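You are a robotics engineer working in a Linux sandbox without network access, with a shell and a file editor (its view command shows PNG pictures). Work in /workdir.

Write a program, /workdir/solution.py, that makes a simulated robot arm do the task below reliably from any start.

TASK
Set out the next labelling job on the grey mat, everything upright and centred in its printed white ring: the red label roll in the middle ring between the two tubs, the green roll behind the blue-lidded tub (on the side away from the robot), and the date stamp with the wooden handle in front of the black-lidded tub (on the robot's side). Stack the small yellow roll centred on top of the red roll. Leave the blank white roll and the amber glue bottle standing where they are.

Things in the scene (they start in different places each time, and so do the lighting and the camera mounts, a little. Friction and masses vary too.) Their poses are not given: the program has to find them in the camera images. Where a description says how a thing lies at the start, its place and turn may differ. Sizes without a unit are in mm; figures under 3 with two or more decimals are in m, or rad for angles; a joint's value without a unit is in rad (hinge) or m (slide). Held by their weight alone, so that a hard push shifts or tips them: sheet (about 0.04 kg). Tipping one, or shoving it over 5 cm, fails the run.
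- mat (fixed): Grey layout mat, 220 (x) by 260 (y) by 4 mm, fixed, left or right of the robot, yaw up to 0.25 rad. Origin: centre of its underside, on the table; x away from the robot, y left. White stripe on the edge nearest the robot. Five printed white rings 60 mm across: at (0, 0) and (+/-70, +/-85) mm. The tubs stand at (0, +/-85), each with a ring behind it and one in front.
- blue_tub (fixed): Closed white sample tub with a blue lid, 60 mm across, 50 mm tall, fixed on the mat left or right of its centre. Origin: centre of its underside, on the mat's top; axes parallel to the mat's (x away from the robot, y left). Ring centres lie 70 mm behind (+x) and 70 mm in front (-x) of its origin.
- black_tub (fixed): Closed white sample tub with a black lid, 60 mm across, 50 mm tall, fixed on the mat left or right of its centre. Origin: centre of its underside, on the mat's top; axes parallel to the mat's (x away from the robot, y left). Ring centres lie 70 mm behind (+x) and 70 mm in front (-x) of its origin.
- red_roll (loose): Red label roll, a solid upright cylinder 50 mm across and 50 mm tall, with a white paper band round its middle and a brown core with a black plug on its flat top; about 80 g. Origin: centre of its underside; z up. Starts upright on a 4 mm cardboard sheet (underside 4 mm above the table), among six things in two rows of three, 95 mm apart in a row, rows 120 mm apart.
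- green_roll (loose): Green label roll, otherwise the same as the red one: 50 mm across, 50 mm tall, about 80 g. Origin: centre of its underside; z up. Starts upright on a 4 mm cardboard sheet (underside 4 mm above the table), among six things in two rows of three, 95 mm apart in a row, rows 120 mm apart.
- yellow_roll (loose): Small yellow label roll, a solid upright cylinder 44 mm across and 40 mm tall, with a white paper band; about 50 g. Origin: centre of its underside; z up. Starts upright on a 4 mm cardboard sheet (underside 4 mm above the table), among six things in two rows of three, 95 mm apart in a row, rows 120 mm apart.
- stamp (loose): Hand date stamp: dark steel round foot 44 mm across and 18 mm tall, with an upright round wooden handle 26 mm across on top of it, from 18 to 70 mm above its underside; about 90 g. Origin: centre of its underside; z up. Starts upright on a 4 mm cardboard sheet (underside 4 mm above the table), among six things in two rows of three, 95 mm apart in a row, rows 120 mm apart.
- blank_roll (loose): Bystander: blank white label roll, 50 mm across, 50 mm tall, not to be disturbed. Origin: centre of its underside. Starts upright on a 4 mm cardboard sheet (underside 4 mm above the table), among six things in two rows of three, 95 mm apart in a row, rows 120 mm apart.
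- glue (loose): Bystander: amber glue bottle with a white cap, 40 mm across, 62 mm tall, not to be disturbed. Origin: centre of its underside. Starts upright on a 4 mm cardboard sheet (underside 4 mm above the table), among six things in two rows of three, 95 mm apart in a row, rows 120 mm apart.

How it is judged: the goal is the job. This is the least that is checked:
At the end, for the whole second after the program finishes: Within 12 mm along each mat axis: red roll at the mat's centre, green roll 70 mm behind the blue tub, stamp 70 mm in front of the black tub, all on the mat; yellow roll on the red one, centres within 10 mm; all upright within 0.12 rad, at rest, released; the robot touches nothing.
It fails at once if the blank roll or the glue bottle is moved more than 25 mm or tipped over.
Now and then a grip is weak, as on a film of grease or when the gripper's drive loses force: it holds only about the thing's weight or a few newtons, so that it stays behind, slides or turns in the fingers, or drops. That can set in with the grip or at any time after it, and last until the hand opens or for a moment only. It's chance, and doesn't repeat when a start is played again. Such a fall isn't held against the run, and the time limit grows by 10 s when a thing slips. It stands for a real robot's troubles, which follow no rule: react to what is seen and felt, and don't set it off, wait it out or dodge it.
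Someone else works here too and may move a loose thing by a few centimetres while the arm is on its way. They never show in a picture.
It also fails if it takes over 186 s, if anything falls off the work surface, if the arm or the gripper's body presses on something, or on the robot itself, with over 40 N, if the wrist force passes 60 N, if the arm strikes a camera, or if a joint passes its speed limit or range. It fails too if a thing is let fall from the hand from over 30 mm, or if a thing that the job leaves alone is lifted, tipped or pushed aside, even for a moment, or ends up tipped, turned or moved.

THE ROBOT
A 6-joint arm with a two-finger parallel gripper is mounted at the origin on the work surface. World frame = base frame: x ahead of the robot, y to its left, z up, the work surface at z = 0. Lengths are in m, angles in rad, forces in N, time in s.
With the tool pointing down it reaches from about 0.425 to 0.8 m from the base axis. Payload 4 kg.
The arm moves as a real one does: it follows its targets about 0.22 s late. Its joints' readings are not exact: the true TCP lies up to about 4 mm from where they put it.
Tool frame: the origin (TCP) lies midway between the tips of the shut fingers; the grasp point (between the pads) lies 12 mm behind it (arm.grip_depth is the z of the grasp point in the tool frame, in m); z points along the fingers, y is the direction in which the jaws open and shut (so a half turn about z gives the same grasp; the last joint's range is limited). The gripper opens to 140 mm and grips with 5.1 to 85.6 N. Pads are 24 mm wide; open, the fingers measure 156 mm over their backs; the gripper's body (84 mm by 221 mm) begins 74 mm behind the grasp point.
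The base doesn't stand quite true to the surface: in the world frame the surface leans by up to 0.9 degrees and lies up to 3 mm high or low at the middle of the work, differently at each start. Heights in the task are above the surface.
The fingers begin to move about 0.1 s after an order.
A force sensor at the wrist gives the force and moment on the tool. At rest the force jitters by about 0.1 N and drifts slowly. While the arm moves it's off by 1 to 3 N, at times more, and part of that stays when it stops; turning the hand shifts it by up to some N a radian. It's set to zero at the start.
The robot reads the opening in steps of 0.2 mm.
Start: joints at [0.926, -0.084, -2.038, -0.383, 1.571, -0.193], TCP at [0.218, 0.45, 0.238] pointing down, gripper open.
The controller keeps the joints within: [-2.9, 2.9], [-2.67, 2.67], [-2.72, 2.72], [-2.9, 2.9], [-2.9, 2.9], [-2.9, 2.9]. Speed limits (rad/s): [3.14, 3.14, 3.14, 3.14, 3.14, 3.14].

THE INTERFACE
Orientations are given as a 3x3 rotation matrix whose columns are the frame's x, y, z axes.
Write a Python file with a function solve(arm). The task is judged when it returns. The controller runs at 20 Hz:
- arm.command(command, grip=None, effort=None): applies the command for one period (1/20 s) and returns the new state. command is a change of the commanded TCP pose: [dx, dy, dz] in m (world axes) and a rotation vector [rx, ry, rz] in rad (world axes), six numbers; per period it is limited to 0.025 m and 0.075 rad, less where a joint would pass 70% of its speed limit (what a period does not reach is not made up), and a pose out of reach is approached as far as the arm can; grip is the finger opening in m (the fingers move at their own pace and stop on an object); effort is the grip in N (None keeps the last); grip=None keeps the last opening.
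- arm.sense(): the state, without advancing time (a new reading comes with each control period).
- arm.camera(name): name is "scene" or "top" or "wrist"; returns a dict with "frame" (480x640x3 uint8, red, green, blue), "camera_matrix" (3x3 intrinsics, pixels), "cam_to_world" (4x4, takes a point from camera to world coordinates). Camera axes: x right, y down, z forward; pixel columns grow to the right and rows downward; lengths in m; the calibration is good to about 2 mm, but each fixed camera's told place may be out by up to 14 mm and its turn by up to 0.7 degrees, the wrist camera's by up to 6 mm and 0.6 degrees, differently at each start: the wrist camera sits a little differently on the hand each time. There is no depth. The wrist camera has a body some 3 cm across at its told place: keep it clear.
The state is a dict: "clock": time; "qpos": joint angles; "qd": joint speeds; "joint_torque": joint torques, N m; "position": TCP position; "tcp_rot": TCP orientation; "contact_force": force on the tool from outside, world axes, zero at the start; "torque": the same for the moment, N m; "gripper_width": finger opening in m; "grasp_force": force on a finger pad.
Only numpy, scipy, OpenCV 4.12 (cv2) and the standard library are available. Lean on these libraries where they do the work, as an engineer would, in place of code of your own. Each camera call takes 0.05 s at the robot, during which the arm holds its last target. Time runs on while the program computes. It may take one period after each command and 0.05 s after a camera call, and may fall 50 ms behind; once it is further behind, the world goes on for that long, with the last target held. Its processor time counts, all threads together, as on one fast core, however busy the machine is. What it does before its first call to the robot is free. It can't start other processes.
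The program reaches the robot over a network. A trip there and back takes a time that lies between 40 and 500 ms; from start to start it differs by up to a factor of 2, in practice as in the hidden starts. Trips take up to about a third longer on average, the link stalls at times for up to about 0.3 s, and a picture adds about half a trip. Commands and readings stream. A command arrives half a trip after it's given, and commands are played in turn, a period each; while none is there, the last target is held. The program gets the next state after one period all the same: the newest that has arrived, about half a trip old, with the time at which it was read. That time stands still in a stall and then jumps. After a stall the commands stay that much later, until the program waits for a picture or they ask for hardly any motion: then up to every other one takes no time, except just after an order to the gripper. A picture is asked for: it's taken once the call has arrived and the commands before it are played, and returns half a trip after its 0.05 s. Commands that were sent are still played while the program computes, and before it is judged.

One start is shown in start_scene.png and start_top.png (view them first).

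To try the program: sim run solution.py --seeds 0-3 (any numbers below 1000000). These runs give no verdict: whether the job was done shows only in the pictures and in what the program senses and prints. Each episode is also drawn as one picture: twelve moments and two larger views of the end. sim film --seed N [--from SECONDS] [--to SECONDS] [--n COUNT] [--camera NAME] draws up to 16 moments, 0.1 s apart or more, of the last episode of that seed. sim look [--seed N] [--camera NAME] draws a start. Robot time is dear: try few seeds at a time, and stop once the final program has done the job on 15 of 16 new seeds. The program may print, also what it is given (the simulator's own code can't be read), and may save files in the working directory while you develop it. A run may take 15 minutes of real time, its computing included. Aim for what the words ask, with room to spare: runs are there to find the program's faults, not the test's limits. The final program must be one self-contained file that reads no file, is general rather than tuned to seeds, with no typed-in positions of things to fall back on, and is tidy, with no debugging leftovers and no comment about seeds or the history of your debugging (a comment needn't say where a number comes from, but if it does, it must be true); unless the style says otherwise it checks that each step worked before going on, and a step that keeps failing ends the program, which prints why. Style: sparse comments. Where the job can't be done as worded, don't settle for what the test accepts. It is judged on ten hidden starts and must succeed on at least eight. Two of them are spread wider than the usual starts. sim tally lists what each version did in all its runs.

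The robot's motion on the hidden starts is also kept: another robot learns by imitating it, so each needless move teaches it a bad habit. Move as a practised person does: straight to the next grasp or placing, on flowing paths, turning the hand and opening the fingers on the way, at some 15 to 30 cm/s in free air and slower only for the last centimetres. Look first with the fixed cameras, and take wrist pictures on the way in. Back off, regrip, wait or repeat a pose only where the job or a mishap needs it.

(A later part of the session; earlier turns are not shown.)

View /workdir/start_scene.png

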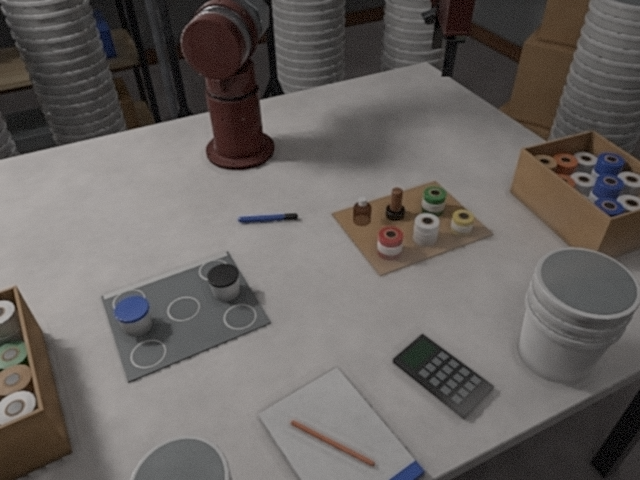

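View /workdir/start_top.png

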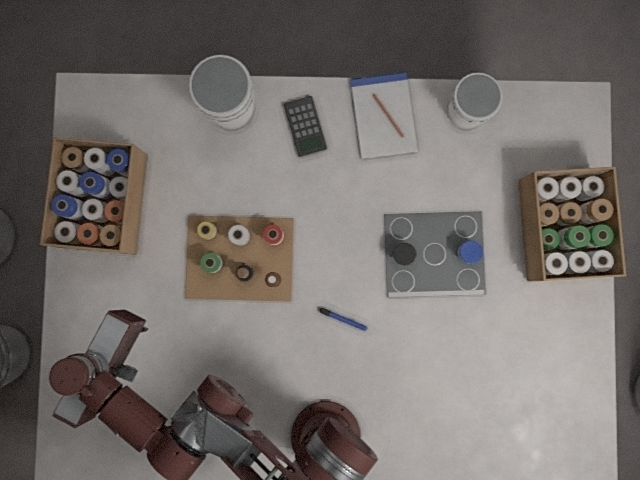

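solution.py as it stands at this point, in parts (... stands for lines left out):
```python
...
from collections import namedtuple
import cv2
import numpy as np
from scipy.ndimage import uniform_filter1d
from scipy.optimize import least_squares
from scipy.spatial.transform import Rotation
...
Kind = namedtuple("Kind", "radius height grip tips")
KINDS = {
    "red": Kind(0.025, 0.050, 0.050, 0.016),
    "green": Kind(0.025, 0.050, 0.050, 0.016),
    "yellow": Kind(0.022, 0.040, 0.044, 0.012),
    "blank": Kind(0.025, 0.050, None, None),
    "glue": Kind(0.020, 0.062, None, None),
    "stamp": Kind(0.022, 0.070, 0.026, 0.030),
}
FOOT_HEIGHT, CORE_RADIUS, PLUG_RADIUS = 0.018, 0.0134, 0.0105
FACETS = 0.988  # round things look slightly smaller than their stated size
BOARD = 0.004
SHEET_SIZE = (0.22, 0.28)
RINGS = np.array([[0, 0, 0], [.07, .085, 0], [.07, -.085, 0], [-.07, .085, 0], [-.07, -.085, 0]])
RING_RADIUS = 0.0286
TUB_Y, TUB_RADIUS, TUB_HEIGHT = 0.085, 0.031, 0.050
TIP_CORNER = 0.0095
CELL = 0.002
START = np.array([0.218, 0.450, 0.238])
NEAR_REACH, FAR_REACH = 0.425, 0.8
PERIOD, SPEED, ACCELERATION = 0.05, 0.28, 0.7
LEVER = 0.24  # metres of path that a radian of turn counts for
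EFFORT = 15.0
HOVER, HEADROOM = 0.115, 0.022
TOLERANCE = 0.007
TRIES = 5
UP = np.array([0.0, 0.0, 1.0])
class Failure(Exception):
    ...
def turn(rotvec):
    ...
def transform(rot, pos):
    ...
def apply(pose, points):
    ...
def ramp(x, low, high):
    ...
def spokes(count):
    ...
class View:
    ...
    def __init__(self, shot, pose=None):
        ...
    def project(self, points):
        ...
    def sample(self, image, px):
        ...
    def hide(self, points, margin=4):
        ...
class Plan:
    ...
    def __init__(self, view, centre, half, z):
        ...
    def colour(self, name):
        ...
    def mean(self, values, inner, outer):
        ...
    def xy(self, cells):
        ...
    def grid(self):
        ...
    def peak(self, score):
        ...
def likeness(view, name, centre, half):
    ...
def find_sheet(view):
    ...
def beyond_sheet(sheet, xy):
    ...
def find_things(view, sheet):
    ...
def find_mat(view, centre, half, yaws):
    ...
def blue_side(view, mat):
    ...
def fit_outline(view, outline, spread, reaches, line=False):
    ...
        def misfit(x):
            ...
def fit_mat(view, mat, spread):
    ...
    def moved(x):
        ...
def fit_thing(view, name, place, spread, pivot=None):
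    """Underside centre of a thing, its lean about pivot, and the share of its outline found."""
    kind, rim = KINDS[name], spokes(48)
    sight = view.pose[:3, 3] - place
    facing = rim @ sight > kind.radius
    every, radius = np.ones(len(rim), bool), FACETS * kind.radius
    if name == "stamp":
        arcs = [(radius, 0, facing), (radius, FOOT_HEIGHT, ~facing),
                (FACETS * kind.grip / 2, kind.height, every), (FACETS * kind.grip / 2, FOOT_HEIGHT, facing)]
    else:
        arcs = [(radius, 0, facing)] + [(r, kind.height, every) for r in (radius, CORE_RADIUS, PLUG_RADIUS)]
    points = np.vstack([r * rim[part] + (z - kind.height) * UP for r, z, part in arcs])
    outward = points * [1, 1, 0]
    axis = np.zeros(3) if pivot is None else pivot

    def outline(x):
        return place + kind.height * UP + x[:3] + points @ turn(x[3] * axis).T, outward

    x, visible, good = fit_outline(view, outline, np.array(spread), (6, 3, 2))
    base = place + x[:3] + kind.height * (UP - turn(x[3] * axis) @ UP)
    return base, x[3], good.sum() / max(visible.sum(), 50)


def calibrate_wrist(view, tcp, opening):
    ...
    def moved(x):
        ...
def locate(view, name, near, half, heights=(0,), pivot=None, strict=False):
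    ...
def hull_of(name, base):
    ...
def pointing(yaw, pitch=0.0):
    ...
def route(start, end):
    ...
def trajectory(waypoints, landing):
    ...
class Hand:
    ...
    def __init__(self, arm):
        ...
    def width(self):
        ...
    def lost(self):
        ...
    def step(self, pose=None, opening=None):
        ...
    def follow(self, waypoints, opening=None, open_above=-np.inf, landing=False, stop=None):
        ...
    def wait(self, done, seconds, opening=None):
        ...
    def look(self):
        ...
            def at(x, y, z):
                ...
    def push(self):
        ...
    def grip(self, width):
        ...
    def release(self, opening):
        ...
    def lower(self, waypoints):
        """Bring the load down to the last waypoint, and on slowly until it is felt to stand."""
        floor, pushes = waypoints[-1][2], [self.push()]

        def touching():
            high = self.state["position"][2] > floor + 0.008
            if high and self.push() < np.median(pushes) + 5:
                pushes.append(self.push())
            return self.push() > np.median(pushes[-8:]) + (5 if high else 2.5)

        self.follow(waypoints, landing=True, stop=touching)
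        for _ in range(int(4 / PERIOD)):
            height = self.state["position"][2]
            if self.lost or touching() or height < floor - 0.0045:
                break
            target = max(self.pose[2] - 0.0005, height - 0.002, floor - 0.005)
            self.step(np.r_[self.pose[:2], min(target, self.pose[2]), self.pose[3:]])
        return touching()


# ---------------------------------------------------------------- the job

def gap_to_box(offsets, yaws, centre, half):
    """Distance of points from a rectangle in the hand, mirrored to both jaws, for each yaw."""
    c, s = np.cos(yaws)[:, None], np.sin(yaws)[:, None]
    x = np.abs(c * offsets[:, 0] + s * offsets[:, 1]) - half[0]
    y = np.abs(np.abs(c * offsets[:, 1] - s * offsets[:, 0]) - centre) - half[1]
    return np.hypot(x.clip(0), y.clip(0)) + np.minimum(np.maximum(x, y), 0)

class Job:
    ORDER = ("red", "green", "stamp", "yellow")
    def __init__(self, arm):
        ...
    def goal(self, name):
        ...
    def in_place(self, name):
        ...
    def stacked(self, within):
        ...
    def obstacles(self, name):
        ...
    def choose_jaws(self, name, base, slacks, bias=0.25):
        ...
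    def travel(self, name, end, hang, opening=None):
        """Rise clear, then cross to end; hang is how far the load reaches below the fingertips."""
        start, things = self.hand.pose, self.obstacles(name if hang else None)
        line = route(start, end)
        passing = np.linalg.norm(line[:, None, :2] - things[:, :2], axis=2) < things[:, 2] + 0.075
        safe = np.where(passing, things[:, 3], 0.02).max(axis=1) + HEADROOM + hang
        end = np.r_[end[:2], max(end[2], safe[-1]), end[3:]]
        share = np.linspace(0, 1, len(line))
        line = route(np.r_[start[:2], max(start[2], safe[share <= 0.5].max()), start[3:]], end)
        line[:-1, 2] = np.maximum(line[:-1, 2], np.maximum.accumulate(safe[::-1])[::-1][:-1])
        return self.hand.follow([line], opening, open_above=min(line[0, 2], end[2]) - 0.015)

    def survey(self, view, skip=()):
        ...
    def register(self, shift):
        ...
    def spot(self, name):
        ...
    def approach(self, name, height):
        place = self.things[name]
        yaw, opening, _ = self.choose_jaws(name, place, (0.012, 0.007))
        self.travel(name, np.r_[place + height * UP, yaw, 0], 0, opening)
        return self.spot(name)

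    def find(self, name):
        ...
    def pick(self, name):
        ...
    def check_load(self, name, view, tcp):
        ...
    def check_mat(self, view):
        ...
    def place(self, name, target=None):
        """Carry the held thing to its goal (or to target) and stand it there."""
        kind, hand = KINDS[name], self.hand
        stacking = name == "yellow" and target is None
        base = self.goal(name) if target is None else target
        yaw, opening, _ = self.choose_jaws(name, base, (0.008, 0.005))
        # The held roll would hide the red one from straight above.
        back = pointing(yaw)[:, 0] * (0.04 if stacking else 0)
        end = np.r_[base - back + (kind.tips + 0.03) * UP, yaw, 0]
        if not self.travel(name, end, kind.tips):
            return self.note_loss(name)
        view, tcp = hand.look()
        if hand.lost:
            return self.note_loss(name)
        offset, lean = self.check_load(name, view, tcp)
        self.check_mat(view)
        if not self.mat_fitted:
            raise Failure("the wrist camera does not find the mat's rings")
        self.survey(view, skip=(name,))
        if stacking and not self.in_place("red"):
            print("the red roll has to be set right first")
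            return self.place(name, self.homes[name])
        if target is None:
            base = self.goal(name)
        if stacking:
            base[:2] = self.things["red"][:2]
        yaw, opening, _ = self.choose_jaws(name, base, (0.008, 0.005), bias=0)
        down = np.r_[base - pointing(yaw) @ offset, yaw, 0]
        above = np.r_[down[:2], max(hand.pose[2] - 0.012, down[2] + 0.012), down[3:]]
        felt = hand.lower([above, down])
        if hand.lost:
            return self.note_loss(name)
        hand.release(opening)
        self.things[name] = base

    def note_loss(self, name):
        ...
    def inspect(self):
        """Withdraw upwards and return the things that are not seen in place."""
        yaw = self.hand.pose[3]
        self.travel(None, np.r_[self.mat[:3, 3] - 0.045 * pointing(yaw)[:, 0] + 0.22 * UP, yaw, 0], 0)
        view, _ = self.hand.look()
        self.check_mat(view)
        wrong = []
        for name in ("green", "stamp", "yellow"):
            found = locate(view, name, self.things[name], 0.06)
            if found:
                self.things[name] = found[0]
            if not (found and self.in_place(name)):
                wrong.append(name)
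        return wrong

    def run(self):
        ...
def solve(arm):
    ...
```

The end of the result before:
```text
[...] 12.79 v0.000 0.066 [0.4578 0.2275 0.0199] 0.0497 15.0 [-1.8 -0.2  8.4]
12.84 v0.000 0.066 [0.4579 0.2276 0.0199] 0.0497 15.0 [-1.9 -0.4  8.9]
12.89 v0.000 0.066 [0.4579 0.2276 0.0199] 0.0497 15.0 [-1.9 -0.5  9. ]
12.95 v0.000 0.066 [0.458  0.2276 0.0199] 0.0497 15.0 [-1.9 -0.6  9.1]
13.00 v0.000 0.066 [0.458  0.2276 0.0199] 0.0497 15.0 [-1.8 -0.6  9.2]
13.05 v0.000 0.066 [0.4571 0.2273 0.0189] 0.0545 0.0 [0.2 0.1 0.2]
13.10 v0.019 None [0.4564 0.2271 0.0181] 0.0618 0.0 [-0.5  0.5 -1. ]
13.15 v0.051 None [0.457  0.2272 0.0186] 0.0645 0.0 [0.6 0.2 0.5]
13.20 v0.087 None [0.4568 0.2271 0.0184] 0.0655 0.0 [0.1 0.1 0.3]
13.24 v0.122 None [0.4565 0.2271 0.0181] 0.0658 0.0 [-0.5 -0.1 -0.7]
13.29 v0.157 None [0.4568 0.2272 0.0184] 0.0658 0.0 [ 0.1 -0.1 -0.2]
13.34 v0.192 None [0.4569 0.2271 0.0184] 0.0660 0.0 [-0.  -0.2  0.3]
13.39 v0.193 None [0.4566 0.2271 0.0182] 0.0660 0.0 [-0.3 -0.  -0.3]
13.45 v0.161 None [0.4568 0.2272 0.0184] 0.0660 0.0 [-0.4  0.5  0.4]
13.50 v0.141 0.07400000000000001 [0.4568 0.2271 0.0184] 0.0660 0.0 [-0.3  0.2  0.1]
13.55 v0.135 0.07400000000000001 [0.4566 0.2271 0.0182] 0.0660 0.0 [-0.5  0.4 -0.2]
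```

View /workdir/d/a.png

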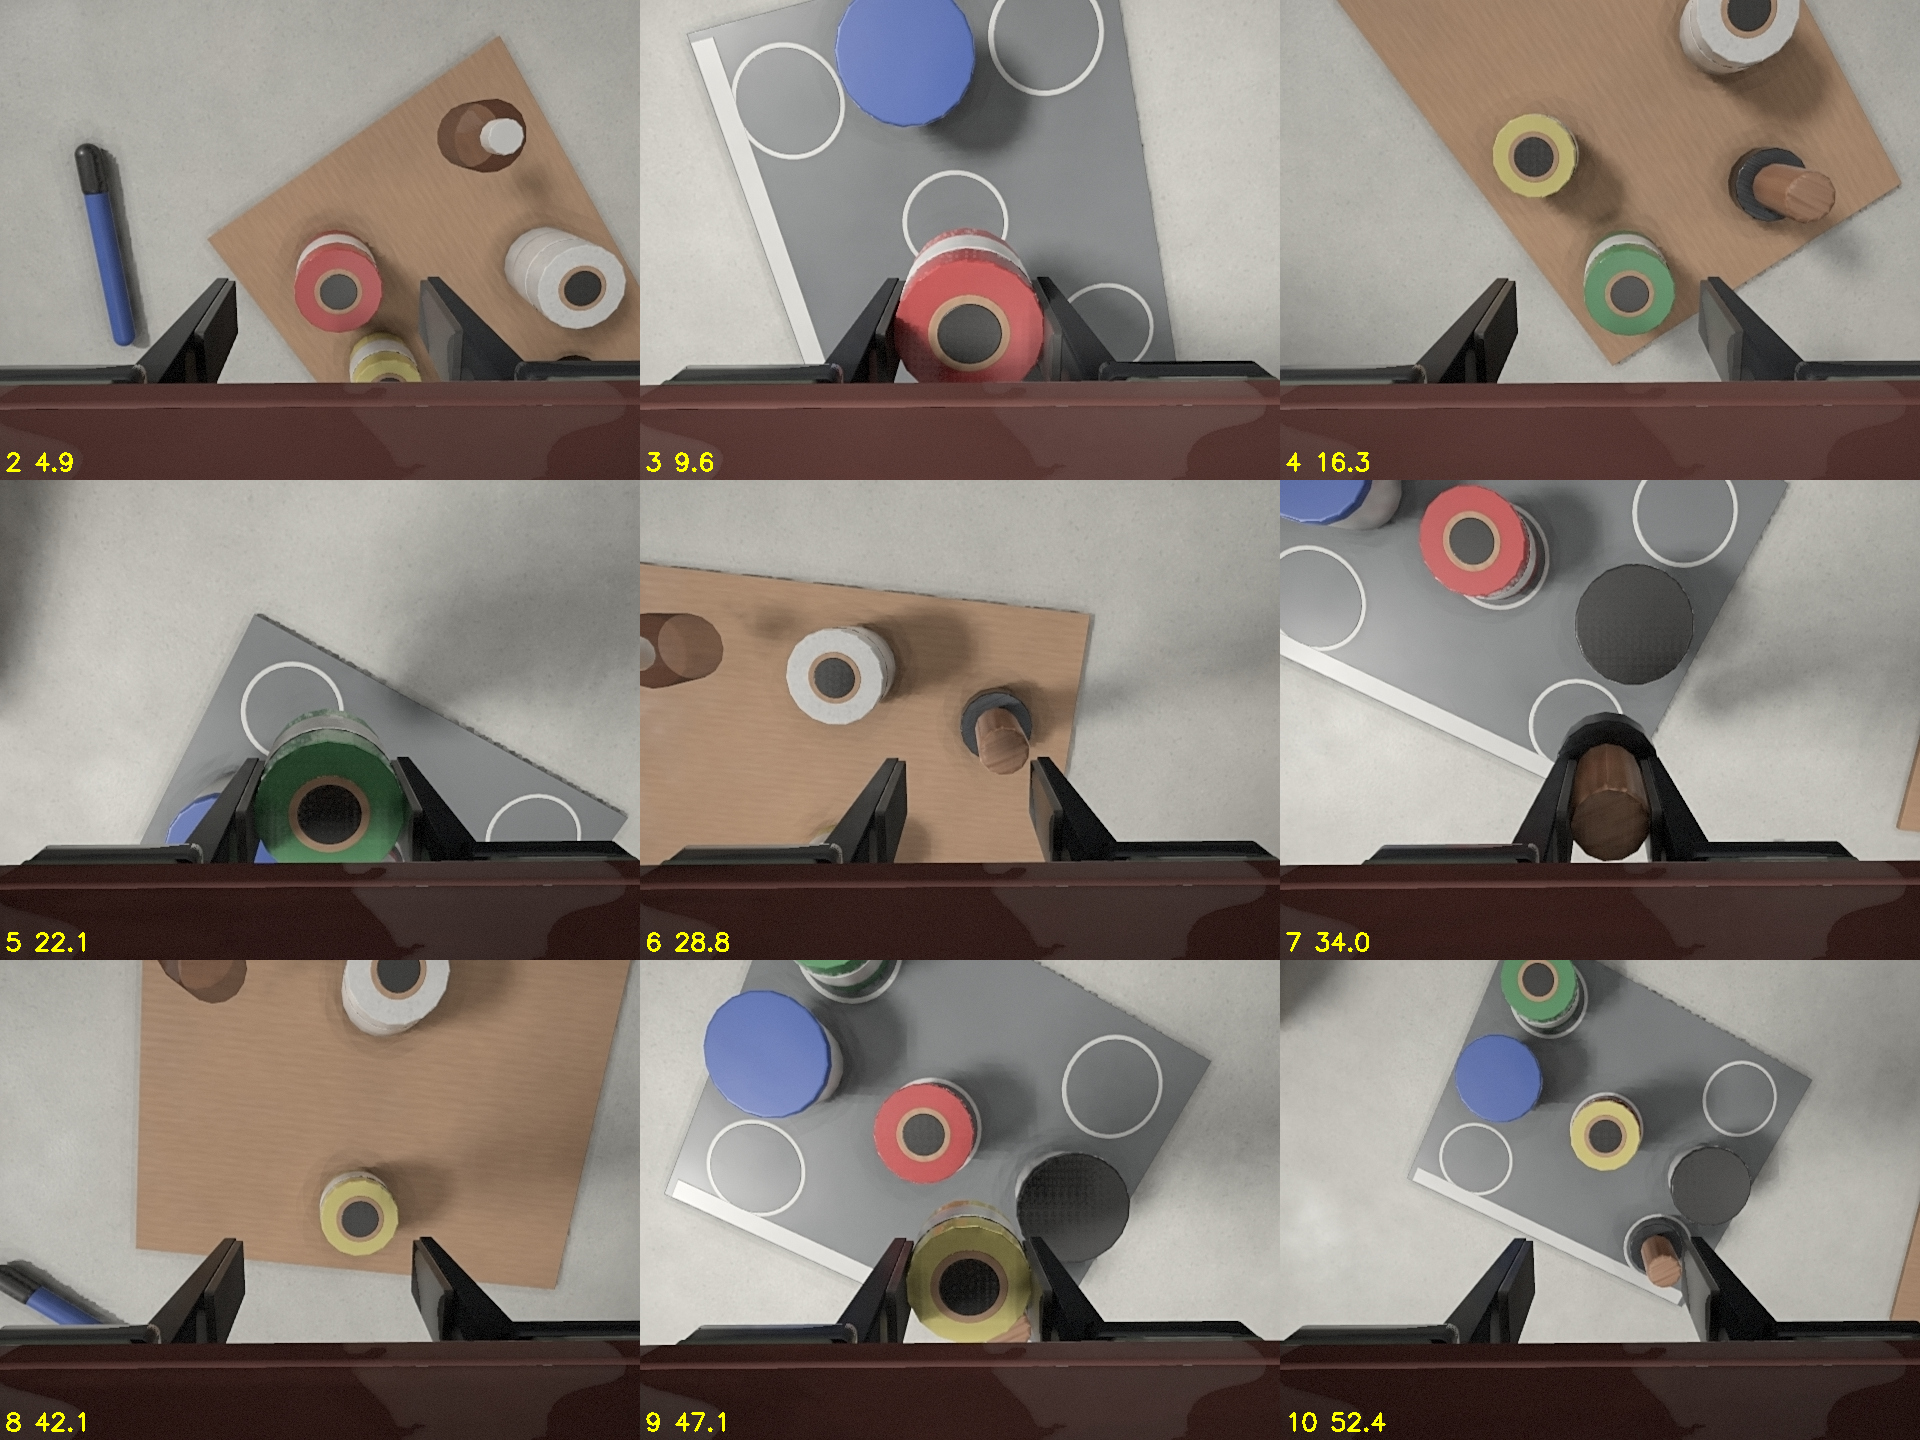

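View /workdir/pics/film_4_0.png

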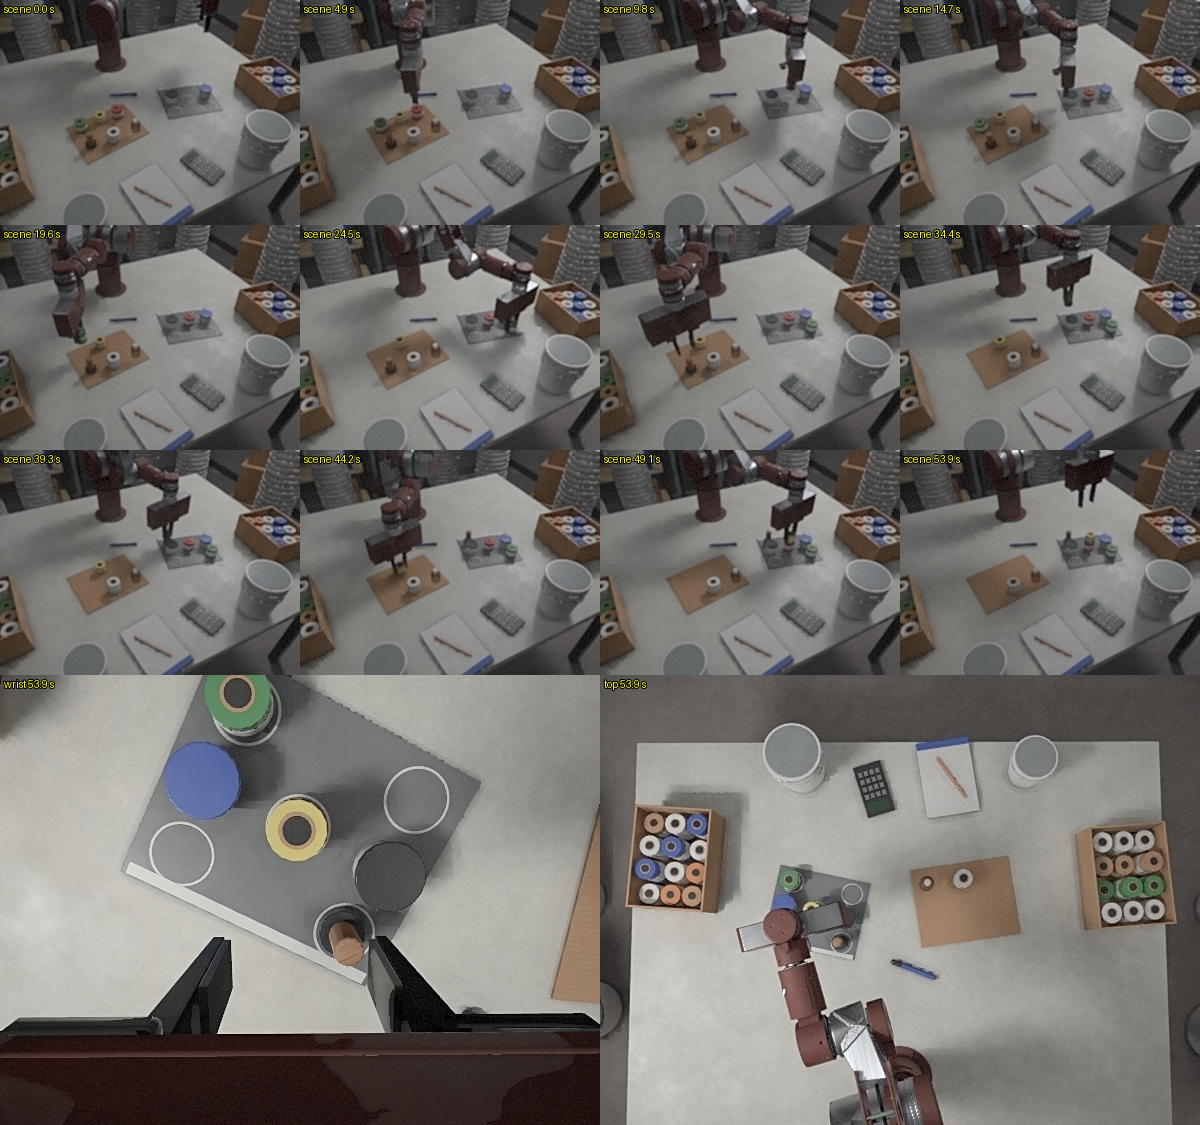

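```bash
cd /workdir; cat > off.py <<'E'
import solution as S,pickle
from solution import *
np.set_printoptions(precision=4,suppress=True,linewidth=200)
class Fake:
    def __init__(s,f): s.R=pickle.load(open(f,'rb'));s.i=0
    def sense(s): return s.R['pics'][s.i][2]
    def camera(s,n): return s.R['pics'][s.i][1]
def hand(f):
    a=Fake(f);return Hand(a)
def look(h,i): h.arm.i=i;return h.look()
_fo=S.fit_outline;LAST=[]
def fo(view,outline,*a,**k):
    r=_fo(view,outline,*a,**k);LAST[:]=[view.project(outline(r[0])[0]),r[1],r[2]];return r
S.fit_outline=fo
def draw(v,half=80,z=4):
    c=np.int32(LAST[0].mean(0)).clip(half,[640-half,480-half]);o=c-half
    im=cv2.resize(np.uint8(255*(v.image/255).clip(0,1)**.6)[o[1]:o[1]+2*half,o[0]:o[0]+2*half,::-1],None,fx=z,fy=z,interpolation=cv2.INTER_CUBIC)
    for p,a,b in zip(*LAST): cv2.circle(im,np.int32((p-o+.5)*z),2,(0,255,0) if b else (0,0,255) if a else (255,0,0),-1)
    return im
E
cat > t5.py <<'E'
from off import *
h=hand('d/r_218004345.pkl');t=[]
for i,p in ((4,[.534,-.268,.001]),(6,[.534,-.268,.001]),(7,None),(10,[.37,.165,.006])):
    v,tcp=look(h,i);p=apply(tcp,.0235*UP) if p is None else np.array(p)
    print(fit_thing(v,'stamp',p,[.004,.004,1e-6,1]));t.append(draw(v,80,5))
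    print(fit_thing(v,'stamp',p,[.004,.004,.005,1]))
cv2.imwrite('d/a.png',np.vstack([np.hstack(t[:2]),np.hstack(t[2:])]))
E
python3 t5.py
```

View /workdir/d/a.png

```text
(array([ 0.5367, -0.2699,  0.001 ]), np.float64(0.0), np.float64(0.5555555555555556))
(array([ 0.5391, -0.272 , -0.0067]), np.float64(0.0), np.float64(0.6239316239316239))
(array([ 0.5352, -0.267 ,  0.001 ]), np.float64(0.0), np.float64(0.6238532110091743))
(array([ 0.5341, -0.2679, -0.0056]), np.float64(0.0), np.float64(0.7272727272727273))
(array([0.3788, 0.1443, 0.0869]), np.float64(0.0), np.float64(0.5892857142857143))
(array([0.3794, 0.1446, 0.0894]), np.float64(0.0), np.float64(0.6111111111111112))
(array([0.3723, 0.1673, 0.006 ]), np.float64(0.0), np.float64(0.6105263157894737))
(array([ 0.3697,  0.1659, -0.0024]), np.float64(0.0), np.float64(0.7157894736842105))
```

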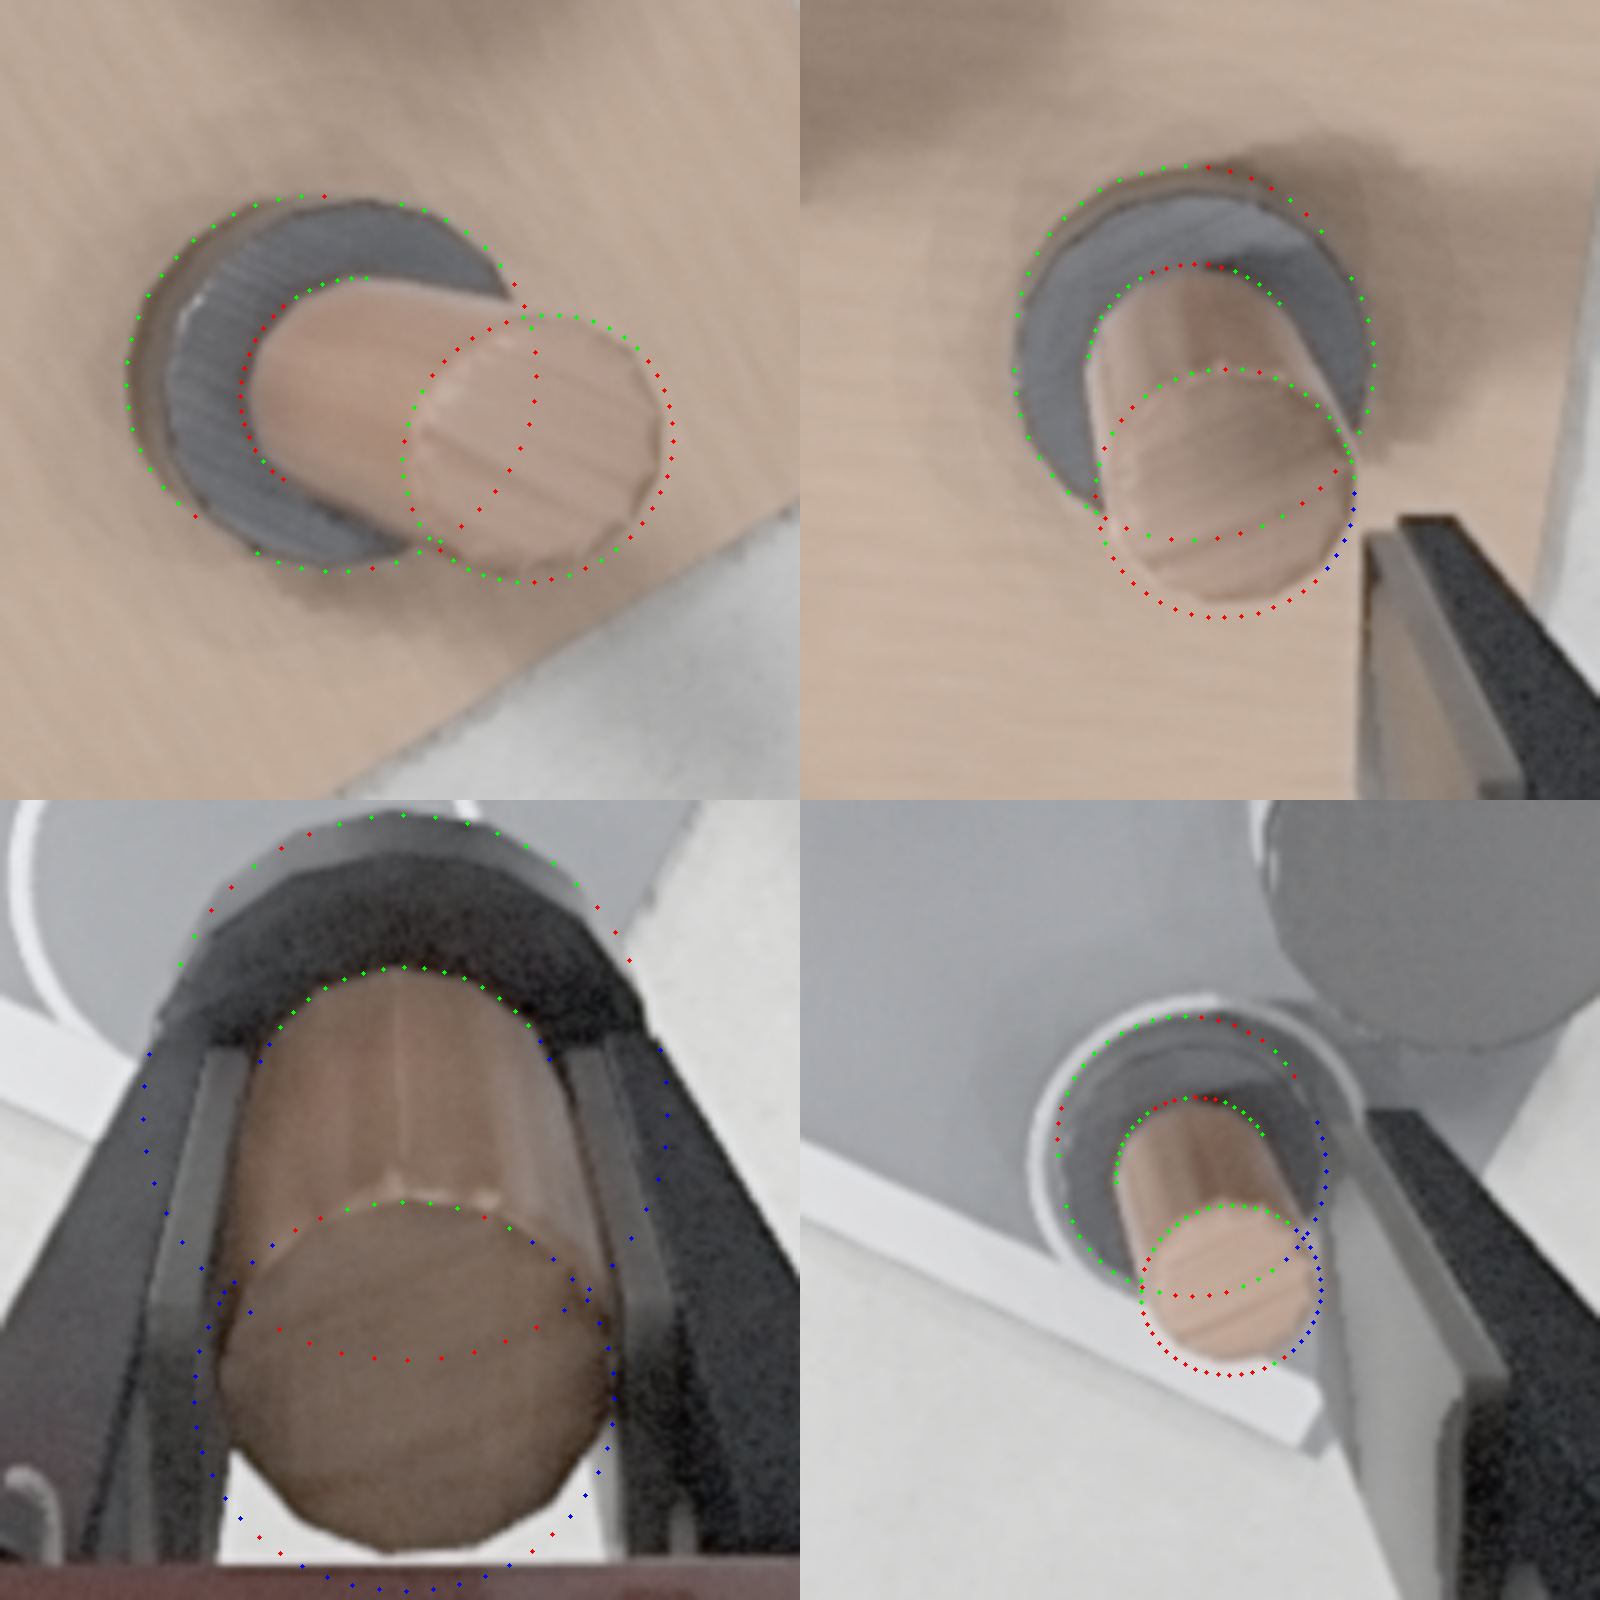

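```bash
cd /workdir; python3 - <<'E'
s=open('solution.py').read()
a=s.index('        arcs = [(radius, 0, facing), (radius, FOOT');b=s.index('    else:\n        arcs')
s=s[:a]+'''        away = -sight[:2] / np.linalg.norm(sight[:2])
        behind = (rim[:, :2] @ away > 0.72) & (np.linalg.norm(sight[:2]) > 0.12 * sight[2])
        arcs = [(radius, 0, rim @ sight > 2 * kind.radius), (radius, FOOT_HEIGHT - 0.0005, ~behind),
                (HANDLE_RADIUS, FOOT_HEIGHT, facing), (HANDLE_RADIUS, kind.height - CHAMFER, ~facing)]
'''+s[b:]
s=s.replace('FACETS = 0.988','HANDLE_RADIUS, CHAMFER = 0.0126, 0.002\nFACETS = 0.988')
open('solution.py','w').write(s)
E
python3 t5.py
```

View /workdir/d/a.png

```text
(array([ 0.5369, -0.2698,  0.001 ]), np.float64(0.0), np.float64(0.8627450980392157))
(array([ 0.5369, -0.2698,  0.001 ]), np.float64(0.0), np.float64(0.8235294117647058))
(array([ 0.5353, -0.267 ,  0.001 ]), np.float64(0.0), np.float64(0.8064516129032258))
(array([ 0.5346, -0.2673, -0.0014]), np.float64(0.0), np.float64(0.8172043010752689))
(array([0.3792, 0.1446, 0.0869]), np.float64(0.0), np.float64(0.8867924528301887))
(array([0.3789, 0.1444, 0.0856]), np.float64(0.0), np.float64(0.8518518518518519))
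(array([0.3726, 0.1672, 0.006 ]), np.float64(0.0), np.float64(0.7976190476190477))
(array([0.3712, 0.1666, 0.0016]), np.float64(0.0), np.float64(0.8333333333333334))
```

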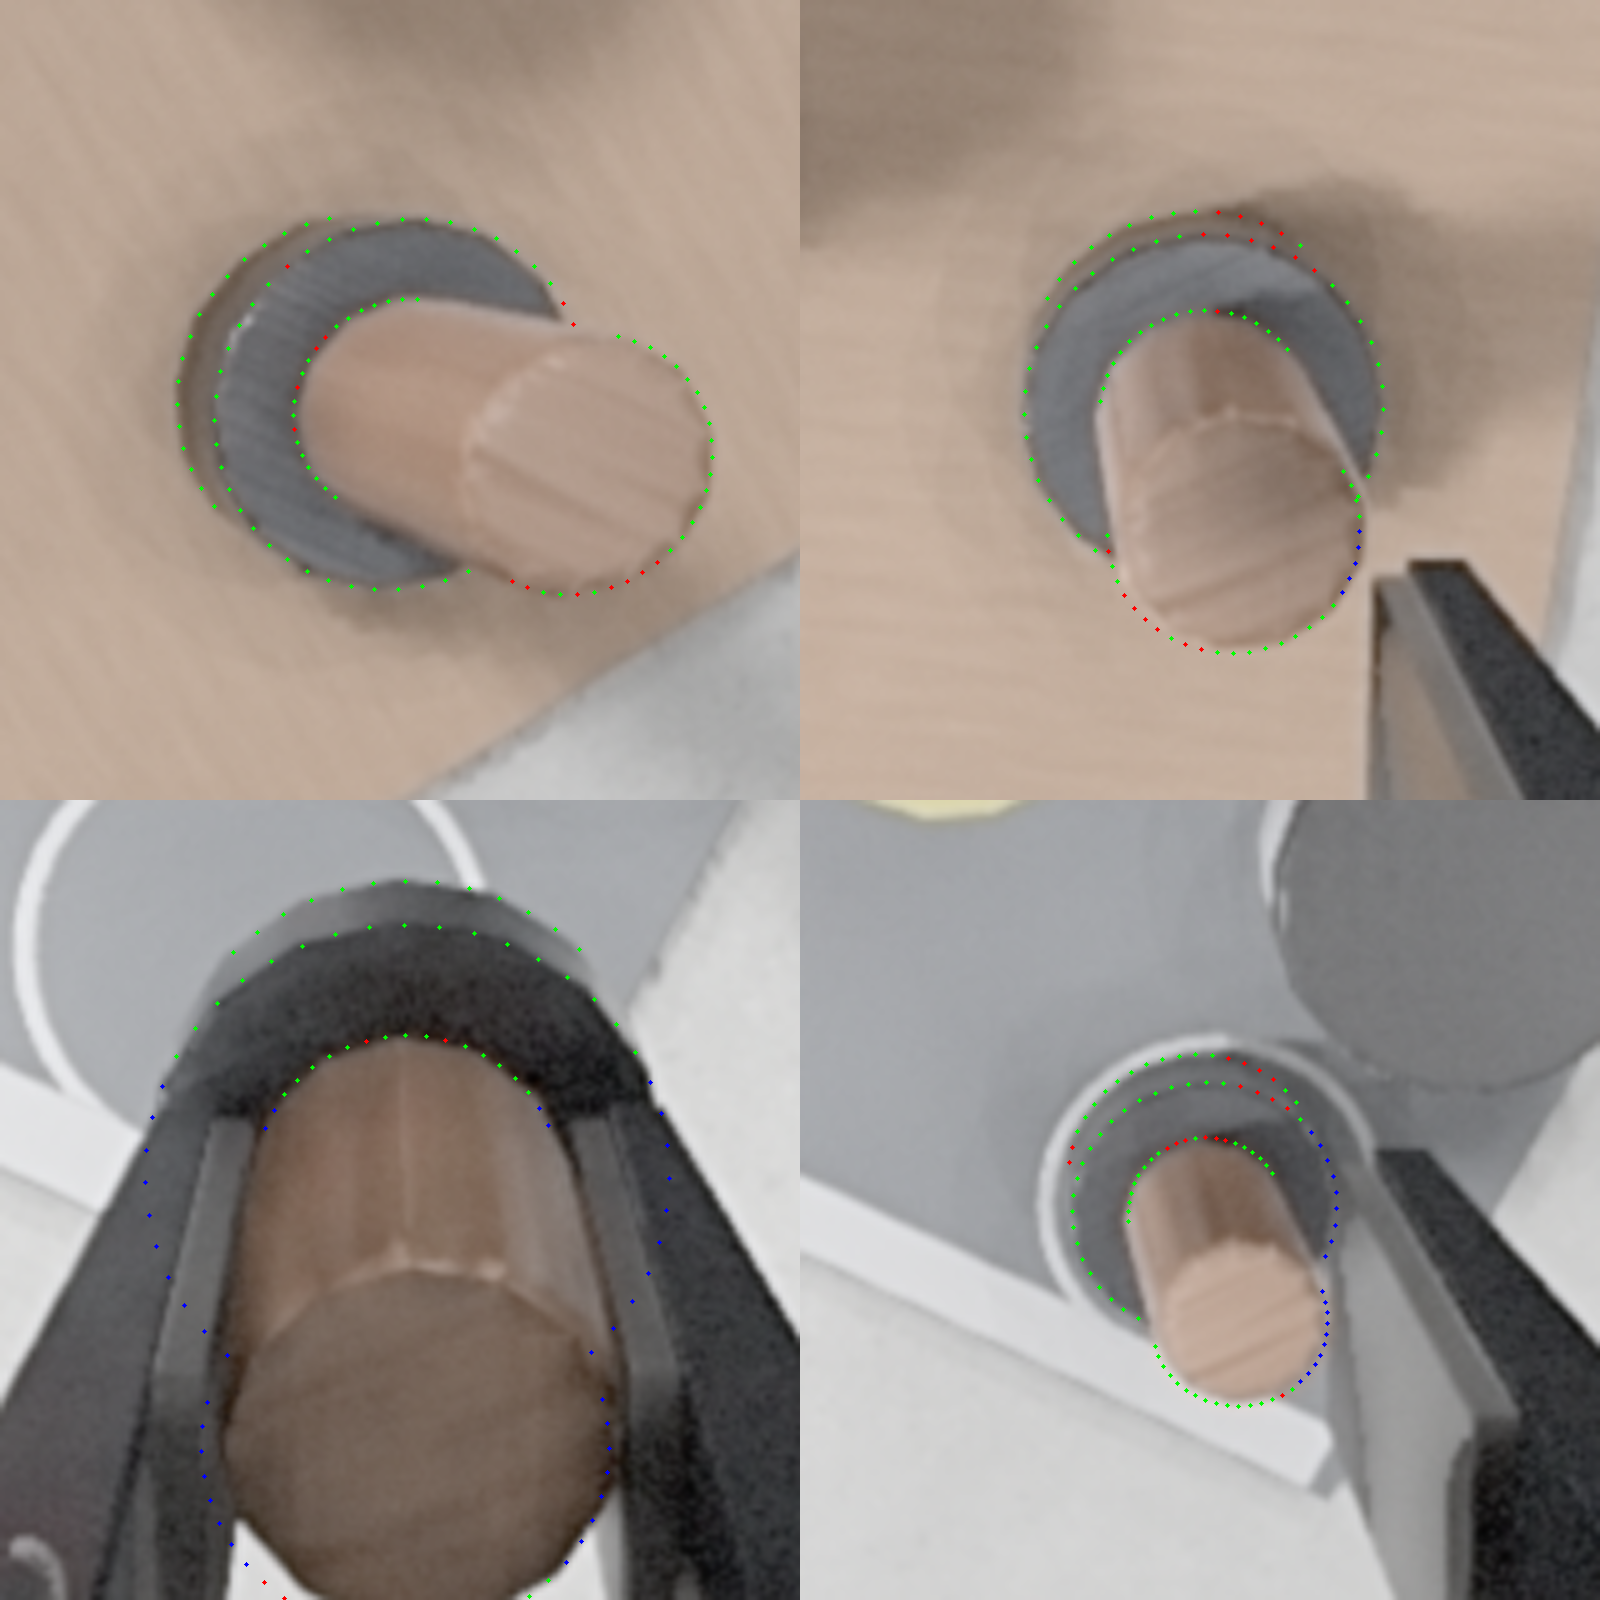

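```bash
cd /workdir; python3 - <<'E'
s=open('solution.py').read()
s=s.replace('0.0126, 0.002','0.0124, 0.002')
s=s.replace('''kind.height - CHAMFER, ~facing)]''','''kind.height - CHAMFER, ~facing),
                (HANDLE_RADIUS - CHAMFER / 2, kind.height, rim @ sight > 2 * kind.radius)]''')
a=s.index('        self.follow(waypoints, landing=True, stop=touching)');b=s.index('\n\n# ---------------------------------------------------------------- the job')
s=s[:a]+'''        self.follow(waypoints, landing=True, stop=touching)
        for _ in range(int(5 / PERIOD)):
            height = self.state["position"][2]
            if touching():
                self.step(np.r_[self.pose[:2], max(self.pose[2], height - 0.001), self.pose[3:]])
                return True
            if self.lost or height < floor - 0.010:
                break
            target = max(self.pose[2] - 0.0004, height - 0.003, floor - 0.011)
            self.step(np.r_[self.pose[:2], min(target, self.pose[2]), self.pose[3:]])
        return False
'''+s[b:]
s=s.replace("down = np.r_[base - pointing(yaw) @ offset, yaw, 0]","down = np.r_[base - pointing(yaw) @ offset - 0.001 * UP, yaw, 0]")
s=s.replace("yaw, opening, _ = self.choose_jaws(name, place, (0.012, 0.007))","yaw, opening, _ = self.choose_jaws(name, place, (0.012, 0.007), 0.25 if self.homes else 0.6)")
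s=s.replace("- 0.045 * pointing(yaw)[:, 0] + 0.22 * UP","- 0.035 * pointing(yaw)[:, 0] + 0.24 * UP")
s=s.replace("np.linspace(0, 1, len(line))","np.linspace(0, 1, len(line))")
open('solution.py','w').write(s)
E
cat > mk.sh <<'E'
(cat solution.py; echo "VERBOSE=$1"; cat ${2:-/dev/null} rec.py) > dev.py
E
sh mk.sh 0; sim run dev.py --seeds 1-4
```

```text
seed 1: ran (55.53 s, 0.76 s of it while the program computed)
  peaks (forces smoothed over 0.04 s; joint_speed as a share of its limit): {'wrist_N': 16.73, 'joint_speed': 0.31}
  printed:
    3.4 register [ 0.0061 -0.0204 -0.0023]
    3.4 spot red True {'red': array([  6., -20.,  -2.]), 'green': array([  8., -20.,  -6.]), 'yellow': array([  5., -20.,  -3.]), 'blank': array([  6., -20.,  -2.]), 'glue': array([  6., -20.,  -2.]), 'stamp': array([  6., -20.,  -2.])}
    8.2 check_load ('red', (array([-0.0003,  0.0002,  0.0151]), np.float64(-0.02371797108055486)))
    9.9 lower (True, 'dz 1.6', array([-1.7983,  0.7844,  1.823 ]))
    13.2 spot green True {}
    18.2 check_load ('green', (array([ 0.    , -0.0001,  0.0148]), np.float64(-0.021209718066522824)))
    20.1 lower (True, 'dz 1.5', array([-1.7988,  0.464 ,  2.6017]))
    24.6 spot stamp True {'stamp': array([ 0.,  0., -6.])}
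    29.8 check_load ('stamp', (array([-0.0003, -0.0001,  0.0267]), np.float64(-0.030618972906045275)))
    31.9 lower (True, 'dz 0.7', array([-1.6104,  0.9756,  7.4042]))
    35.3 spot yellow True {}
    the yellow one slipped from the fingers
    39.7 spot yellow True {}
    44.9 check_load ('yellow', (array([0.0001, 0.0002, 0.0114]), np.float64(-0.014468148561981914)))
    49.1 lower (True, 'dz -9.3', array([-0.3724,  0.0133,  3.1858]))
    51.1 inspect (['stamp'], {'red': array([ 2.6, -1. ,  0.3]), 'green': array([ 3. , -2.3, -4.5]), 'stamp': array([ 0.1, -0.7, -1.1]), 'yellow': array([-1. ,  3.2, -1.3])})
    52.6 spot stamp False {}
    54.1 spot stamp False {}
    stopped: the stamp one cannot be found standing
    d/r_218128271.pkl
seed 2: ran (63.38 s, 1.15 s of it while the program computed)
  peaks (forces smoothed over 0.04 s; joint_speed as a share of its limit): {'wrist_N': 8.62, 'joint_speed': 0.3}
  printed:
    4.6 register [-0.0164 -0.0026 -0.0071]
    4.6 spot red True {'red': array([-16.,  -3.,  -7.]), 'green': array([-16.,  -3.,  -7.]), 'yellow': array([-16.,  -3.,  -7.]), 'blank': array([-16.,  -3.,  -7.]), 'glue': array([-16.,  -3.,  -7.]), 'stamp': array([-17.,  -6., -12.])}
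    9.6 check_load ('red', (array([ 0.0009, -0.0001,  0.0149]), np.float64(-0.002868567460611738)))
    11.3 lower (True, 'dz 1.4', array([-0.5864, -0.1667,  1.5456]))
    15.4 spot green True {}
    the green one slipped from the fingers
    19.6 spot green True {'green': array([  0.,  -0., -10.])}
    25.0 check_load ('green', (array([ 0.0013, -0.    ,  0.014 ]), np.float64(0.006656798041875895)))
    26.9 lower (True, 'dz 1.2', array([-1.0377, -0.9898,  2.0886]))
    30.4 spot stamp True {'yellow': array([-4., -2., -8.])}
    36.0 check_load ('stamp', (array([ 0.0009, -0.0001,  0.0255]), np.float64(-0.02928076006655014)))
    37.5 lower (True, 'dz 2.8', array([-0.0841, -0.6461,  0.8367]))
    41.9 spot yellow True {'yellow': array([4., 1., 9.])}
    47.0 check_load ('yellow', (array([ 0.0005, -0.0002,  0.0109]), np.float64(-0.001448787245911017)))
    51.0 lower (True, 'dz -8.8', array([-0.476 , -0.1989,  2.9759]))
    53.0 inspect (['stamp'], {'red': array([ 1.6,  1.9, -0.7]), 'green': array([ 1.9, -0. , -2. ]), 'stamp': array([ 0.2,  0.9, -0.4]), 'yellow': array([-0. ,  5.8, -0.6])})
    54.5 spot stamp True {}
    56.2 inspect (['stamp'], {'red': array([ 1.5,  2.2, -0.8]), 'green': array([ 1.9,  0.4, -1. ]), 'stamp': array([2.9, 1.7, 2. ]), 'yellow': array([ 0.1,  5.9, -0.5])})
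    57.6 spot stamp True {'stamp': array([ 5.,  2., 16.])}
    59.2 inspect (['stamp'], {'red': array([ 1.6,  2. , -0.7]), 'green': array([ 1.8,  0.2, -1.3]), 'stamp': array([ 9.3, -5.8, 26.5]), 'yellow': array([-0. ,  5.8, -1. ])})
    60.6 spot stamp False {}
    61.9 spot stamp False {}
    stopped: the stamp one cannot be found standing
    d/r_218137929.pkl
seed 3: ran (57.89 s, 1.32 s of it while the program computed)
  peaks (forces smoothed over 0.04 s; joint_speed as a share of its limit): {'wrist_N': 10.92, 'joint_speed': 0.26}
  printed:
    3.7 register [-0.0032  0.0127 -0.0059]
    3.7 spot red True {'red': array([-3., 12., -6.]), 'green': array([-3., 13., -6.]), 'yellow': array([-3., 13., -6.]), 'blank': array([-1., 13., -6.]), 'glue': array([-3., 13., -6.]), 'stamp': array([-3., 13., -5.])}
    7.8 check_load ('red', (array([-0.0017,  0.0003,  0.017 ]), np.float64(-0.036776269191475294)))
    9.8 lower (True, 'dz -0.2', array([-1.0732,  0.1392,  2.5373]))
    13.1 spot green True {}
    17.6 check_load ('green', (array([-0.0014,  0.0002,  0.0149]), np.float64(-0.03536125348558483)))
    19.5 lower (True, 'dz 0.8', array([-1.6162, -0.1181,  4.4711]))
    22.0 spot stamp True {}
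    26.3 check_load ('stamp', (array([-0.0002,  0.0001,  0.03  ]), np.float64(-0.011713056799177073)))
    28.0 lower (True, 'dz 1.2', array([-0.6999, -0.3419,  1.5005]))
    31.4 spot yellow True {}
    36.0 check_load ('yellow', (array([0.0006, 0.0002, 0.0119]), np.float64(0.006614058885192653)))
    38.0 lower (True, 'dz 1.2', array([-1.4158,  0.1124,  3.5641]))
    40.0 inspect (['stamp'], {'red': array([ 3.1,  0.2, -0.8]), 'green': array([ 4.7,  0.7, -4.7]), 'stamp': array([ 1.3, -0.8,  0.1]), 'yellow': array([ 3.9,  0.3, -0.1])})
    41.4 spot stamp True {}
    42.8 inspect (['stamp'], {'red': array([ 3. ,  0.1, -0.9]), 'green': array([ 4.9,  1. , -5.8]), 'stamp': array([ 2.3, -1.3,  0.7]), 'yellow': array([ 3.7,  0.1, -0.8])})
    44.2 spot stamp True {}
    45.6 inspect (['stamp'], {'red': array([ 2.9,  0.1, -1. ]), 'green': array([ 4.9,  1.1, -6.2]), 'stamp': array([ 3.9, -0.7,  6.1]), 'yellow': array([ 3.7,  0.1, -0.8])})
    47.0 spot stamp False {}
    48.3 spot stamp True {'stamp': array([-1.,  1., 12.])}
    49.6 spot stamp True {'stamp': array([  1.,  -1., -10.])}
    50.9 inspect (['stamp'], {'red': array([ 3. , -0.2, -0.9]), 'green': array([ 4.9,  1.2, -5.8]), 'stamp': array([ 4. , -0.8,  7.7]), 'yellow': array([ 3.6,  0.2, -1.6])})
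    52.4 spot stamp False {}
    53.7 spot stamp True {'stamp': array([-0.,  1., 11.])}
    55.0 spot stamp True {'stamp': array([ -0.,  -1., -12.])}
    56.4 inspect (['stamp'], {'red': array([ 3. , -0.2, -1. ]), 'green': array([ 4.9,  1.3, -6.2]), 'stamp': array([6.8, 9.6, 9.2]), 'yellow': array([ 3.6,  0.2, -1.5])})
    stopped: the stamp one is still not in place after 5 tries
    d/r_218118727.pkl
seed 4: ran (61.05 s, 1.07 s of it while the program computed)
  peaks (forces smoothed over 0.04 s; joint_speed as a share of its limit): {'wrist_N': 10.27, 'joint_speed': 0.24}
  printed:
    4.8 register [ 0.008  -0.0041 -0.0013]
    4.8 spot red True {'red': array([ 8., -5., -1.]), 'green': array([ 8., -4., -1.]), 'yellow': array([ 8., -2., -1.]), 'blank': array([ 8., -4., -1.]), 'glue': array([ 8., -4., -1.]), 'stamp': array([ 9., -3., -0.])}
    9.5 check_load ('red', (array([-0.0016,  0.0004,  0.0149]), np.float64(-0.0542192897641649)))
    11.7 lower (True, 'dz 0.2', array([-0.9159,  0.2563,  3.6611]))
    15.5 spot green True {}
    20.3 check_load ('green', (array([-0.001 ,  0.0002,  0.0143]), np.float64(-0.04843419057727631)))
    23.1 lower (True, 'dz -2.5', array([0.1149, 0.7142, 1.8382]))
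    26.0 spot stamp True {'stamp': array([-2., -0., -7.])}
    30.9 check_load ('stamp', (array([0.0008, 0.0001, 0.0259]), np.float64(-0.030381265371528608)))
    33.4 lower (True, 'dz -0.8', array([-0.259 ,  0.4383,  0.7524]))
    37.3 spot yellow True {}
    42.1 check_load ('yellow', (array([-0.0001,  0.0002,  0.011 ]), np.float64(-0.027517617511611872)))
    43.9 lower (True, 'dz 1.4', array([-0.4973,  0.1504,  2.6229]))
    46.2 inspect (['stamp'], {'red': array([ 4.6,  2.1, -0.8]), 'green': array([ 3. ,  0.3, -1. ]), 'stamp': array([ 0.4, -0.3, -0.6]), 'yellow': array([ 5. ,  2.8, -1. ])})
    47.9 spot stamp True {}
    49.6 inspect (['stamp'], {'red': array([ 4.8,  2.1, -0.7]), 'green': array([ 3.1,  0.3, -0.8]), 'stamp': array([ 2. ,  0.7, -1.1]), 'yellow': array([ 5.1,  2.7, -1.8])})
    51.2 spot stamp True {}
    52.9 inspect (['stamp'], {'red': array([ 4.7,  2.1, -0.5]), 'green': array([ 3.1,  0.5, -0.2]), 'stamp': array([ 2. ,  0.4, -1.7]), 'yellow': array([ 5.1,  2.7, -2. ])})
    54.6 spot stamp True {}
    56.3 inspect (['stamp'], {'red': array([ 4.8,  2.1, -0.5]), 'green': array([3. , 0.7, 0.4]), 'stamp': array([ 1.8,  0.5, -1.6]), 'yellow': array([ 5.1,  2.7, -1.6])})
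    57.9 spot stamp True {}
    59.6 inspect (['stamp'], {'red': array([ 4.8,  2.1, -0.4]), 'green': array([3.1, 0.6, 0.1]), 'stamp': array([ 1.9,  0.4, -3.1]), 'yellow': array([ 5.1,  2.7, -2. ])})
    stopped: the stamp one is still not in place after 5 tries
    d/r_218122923.pkl
seed 1 drawn, picture: /workdir/pics/film_8_1.png
seed 2 drawn, picture: /workdir/pics/film_8_2.png
seed 3 drawn, picture: /workdir/pics/film_8_3.png
seed 4 drawn, picture: /workdir/pics/film_8_4.png
4 run
```

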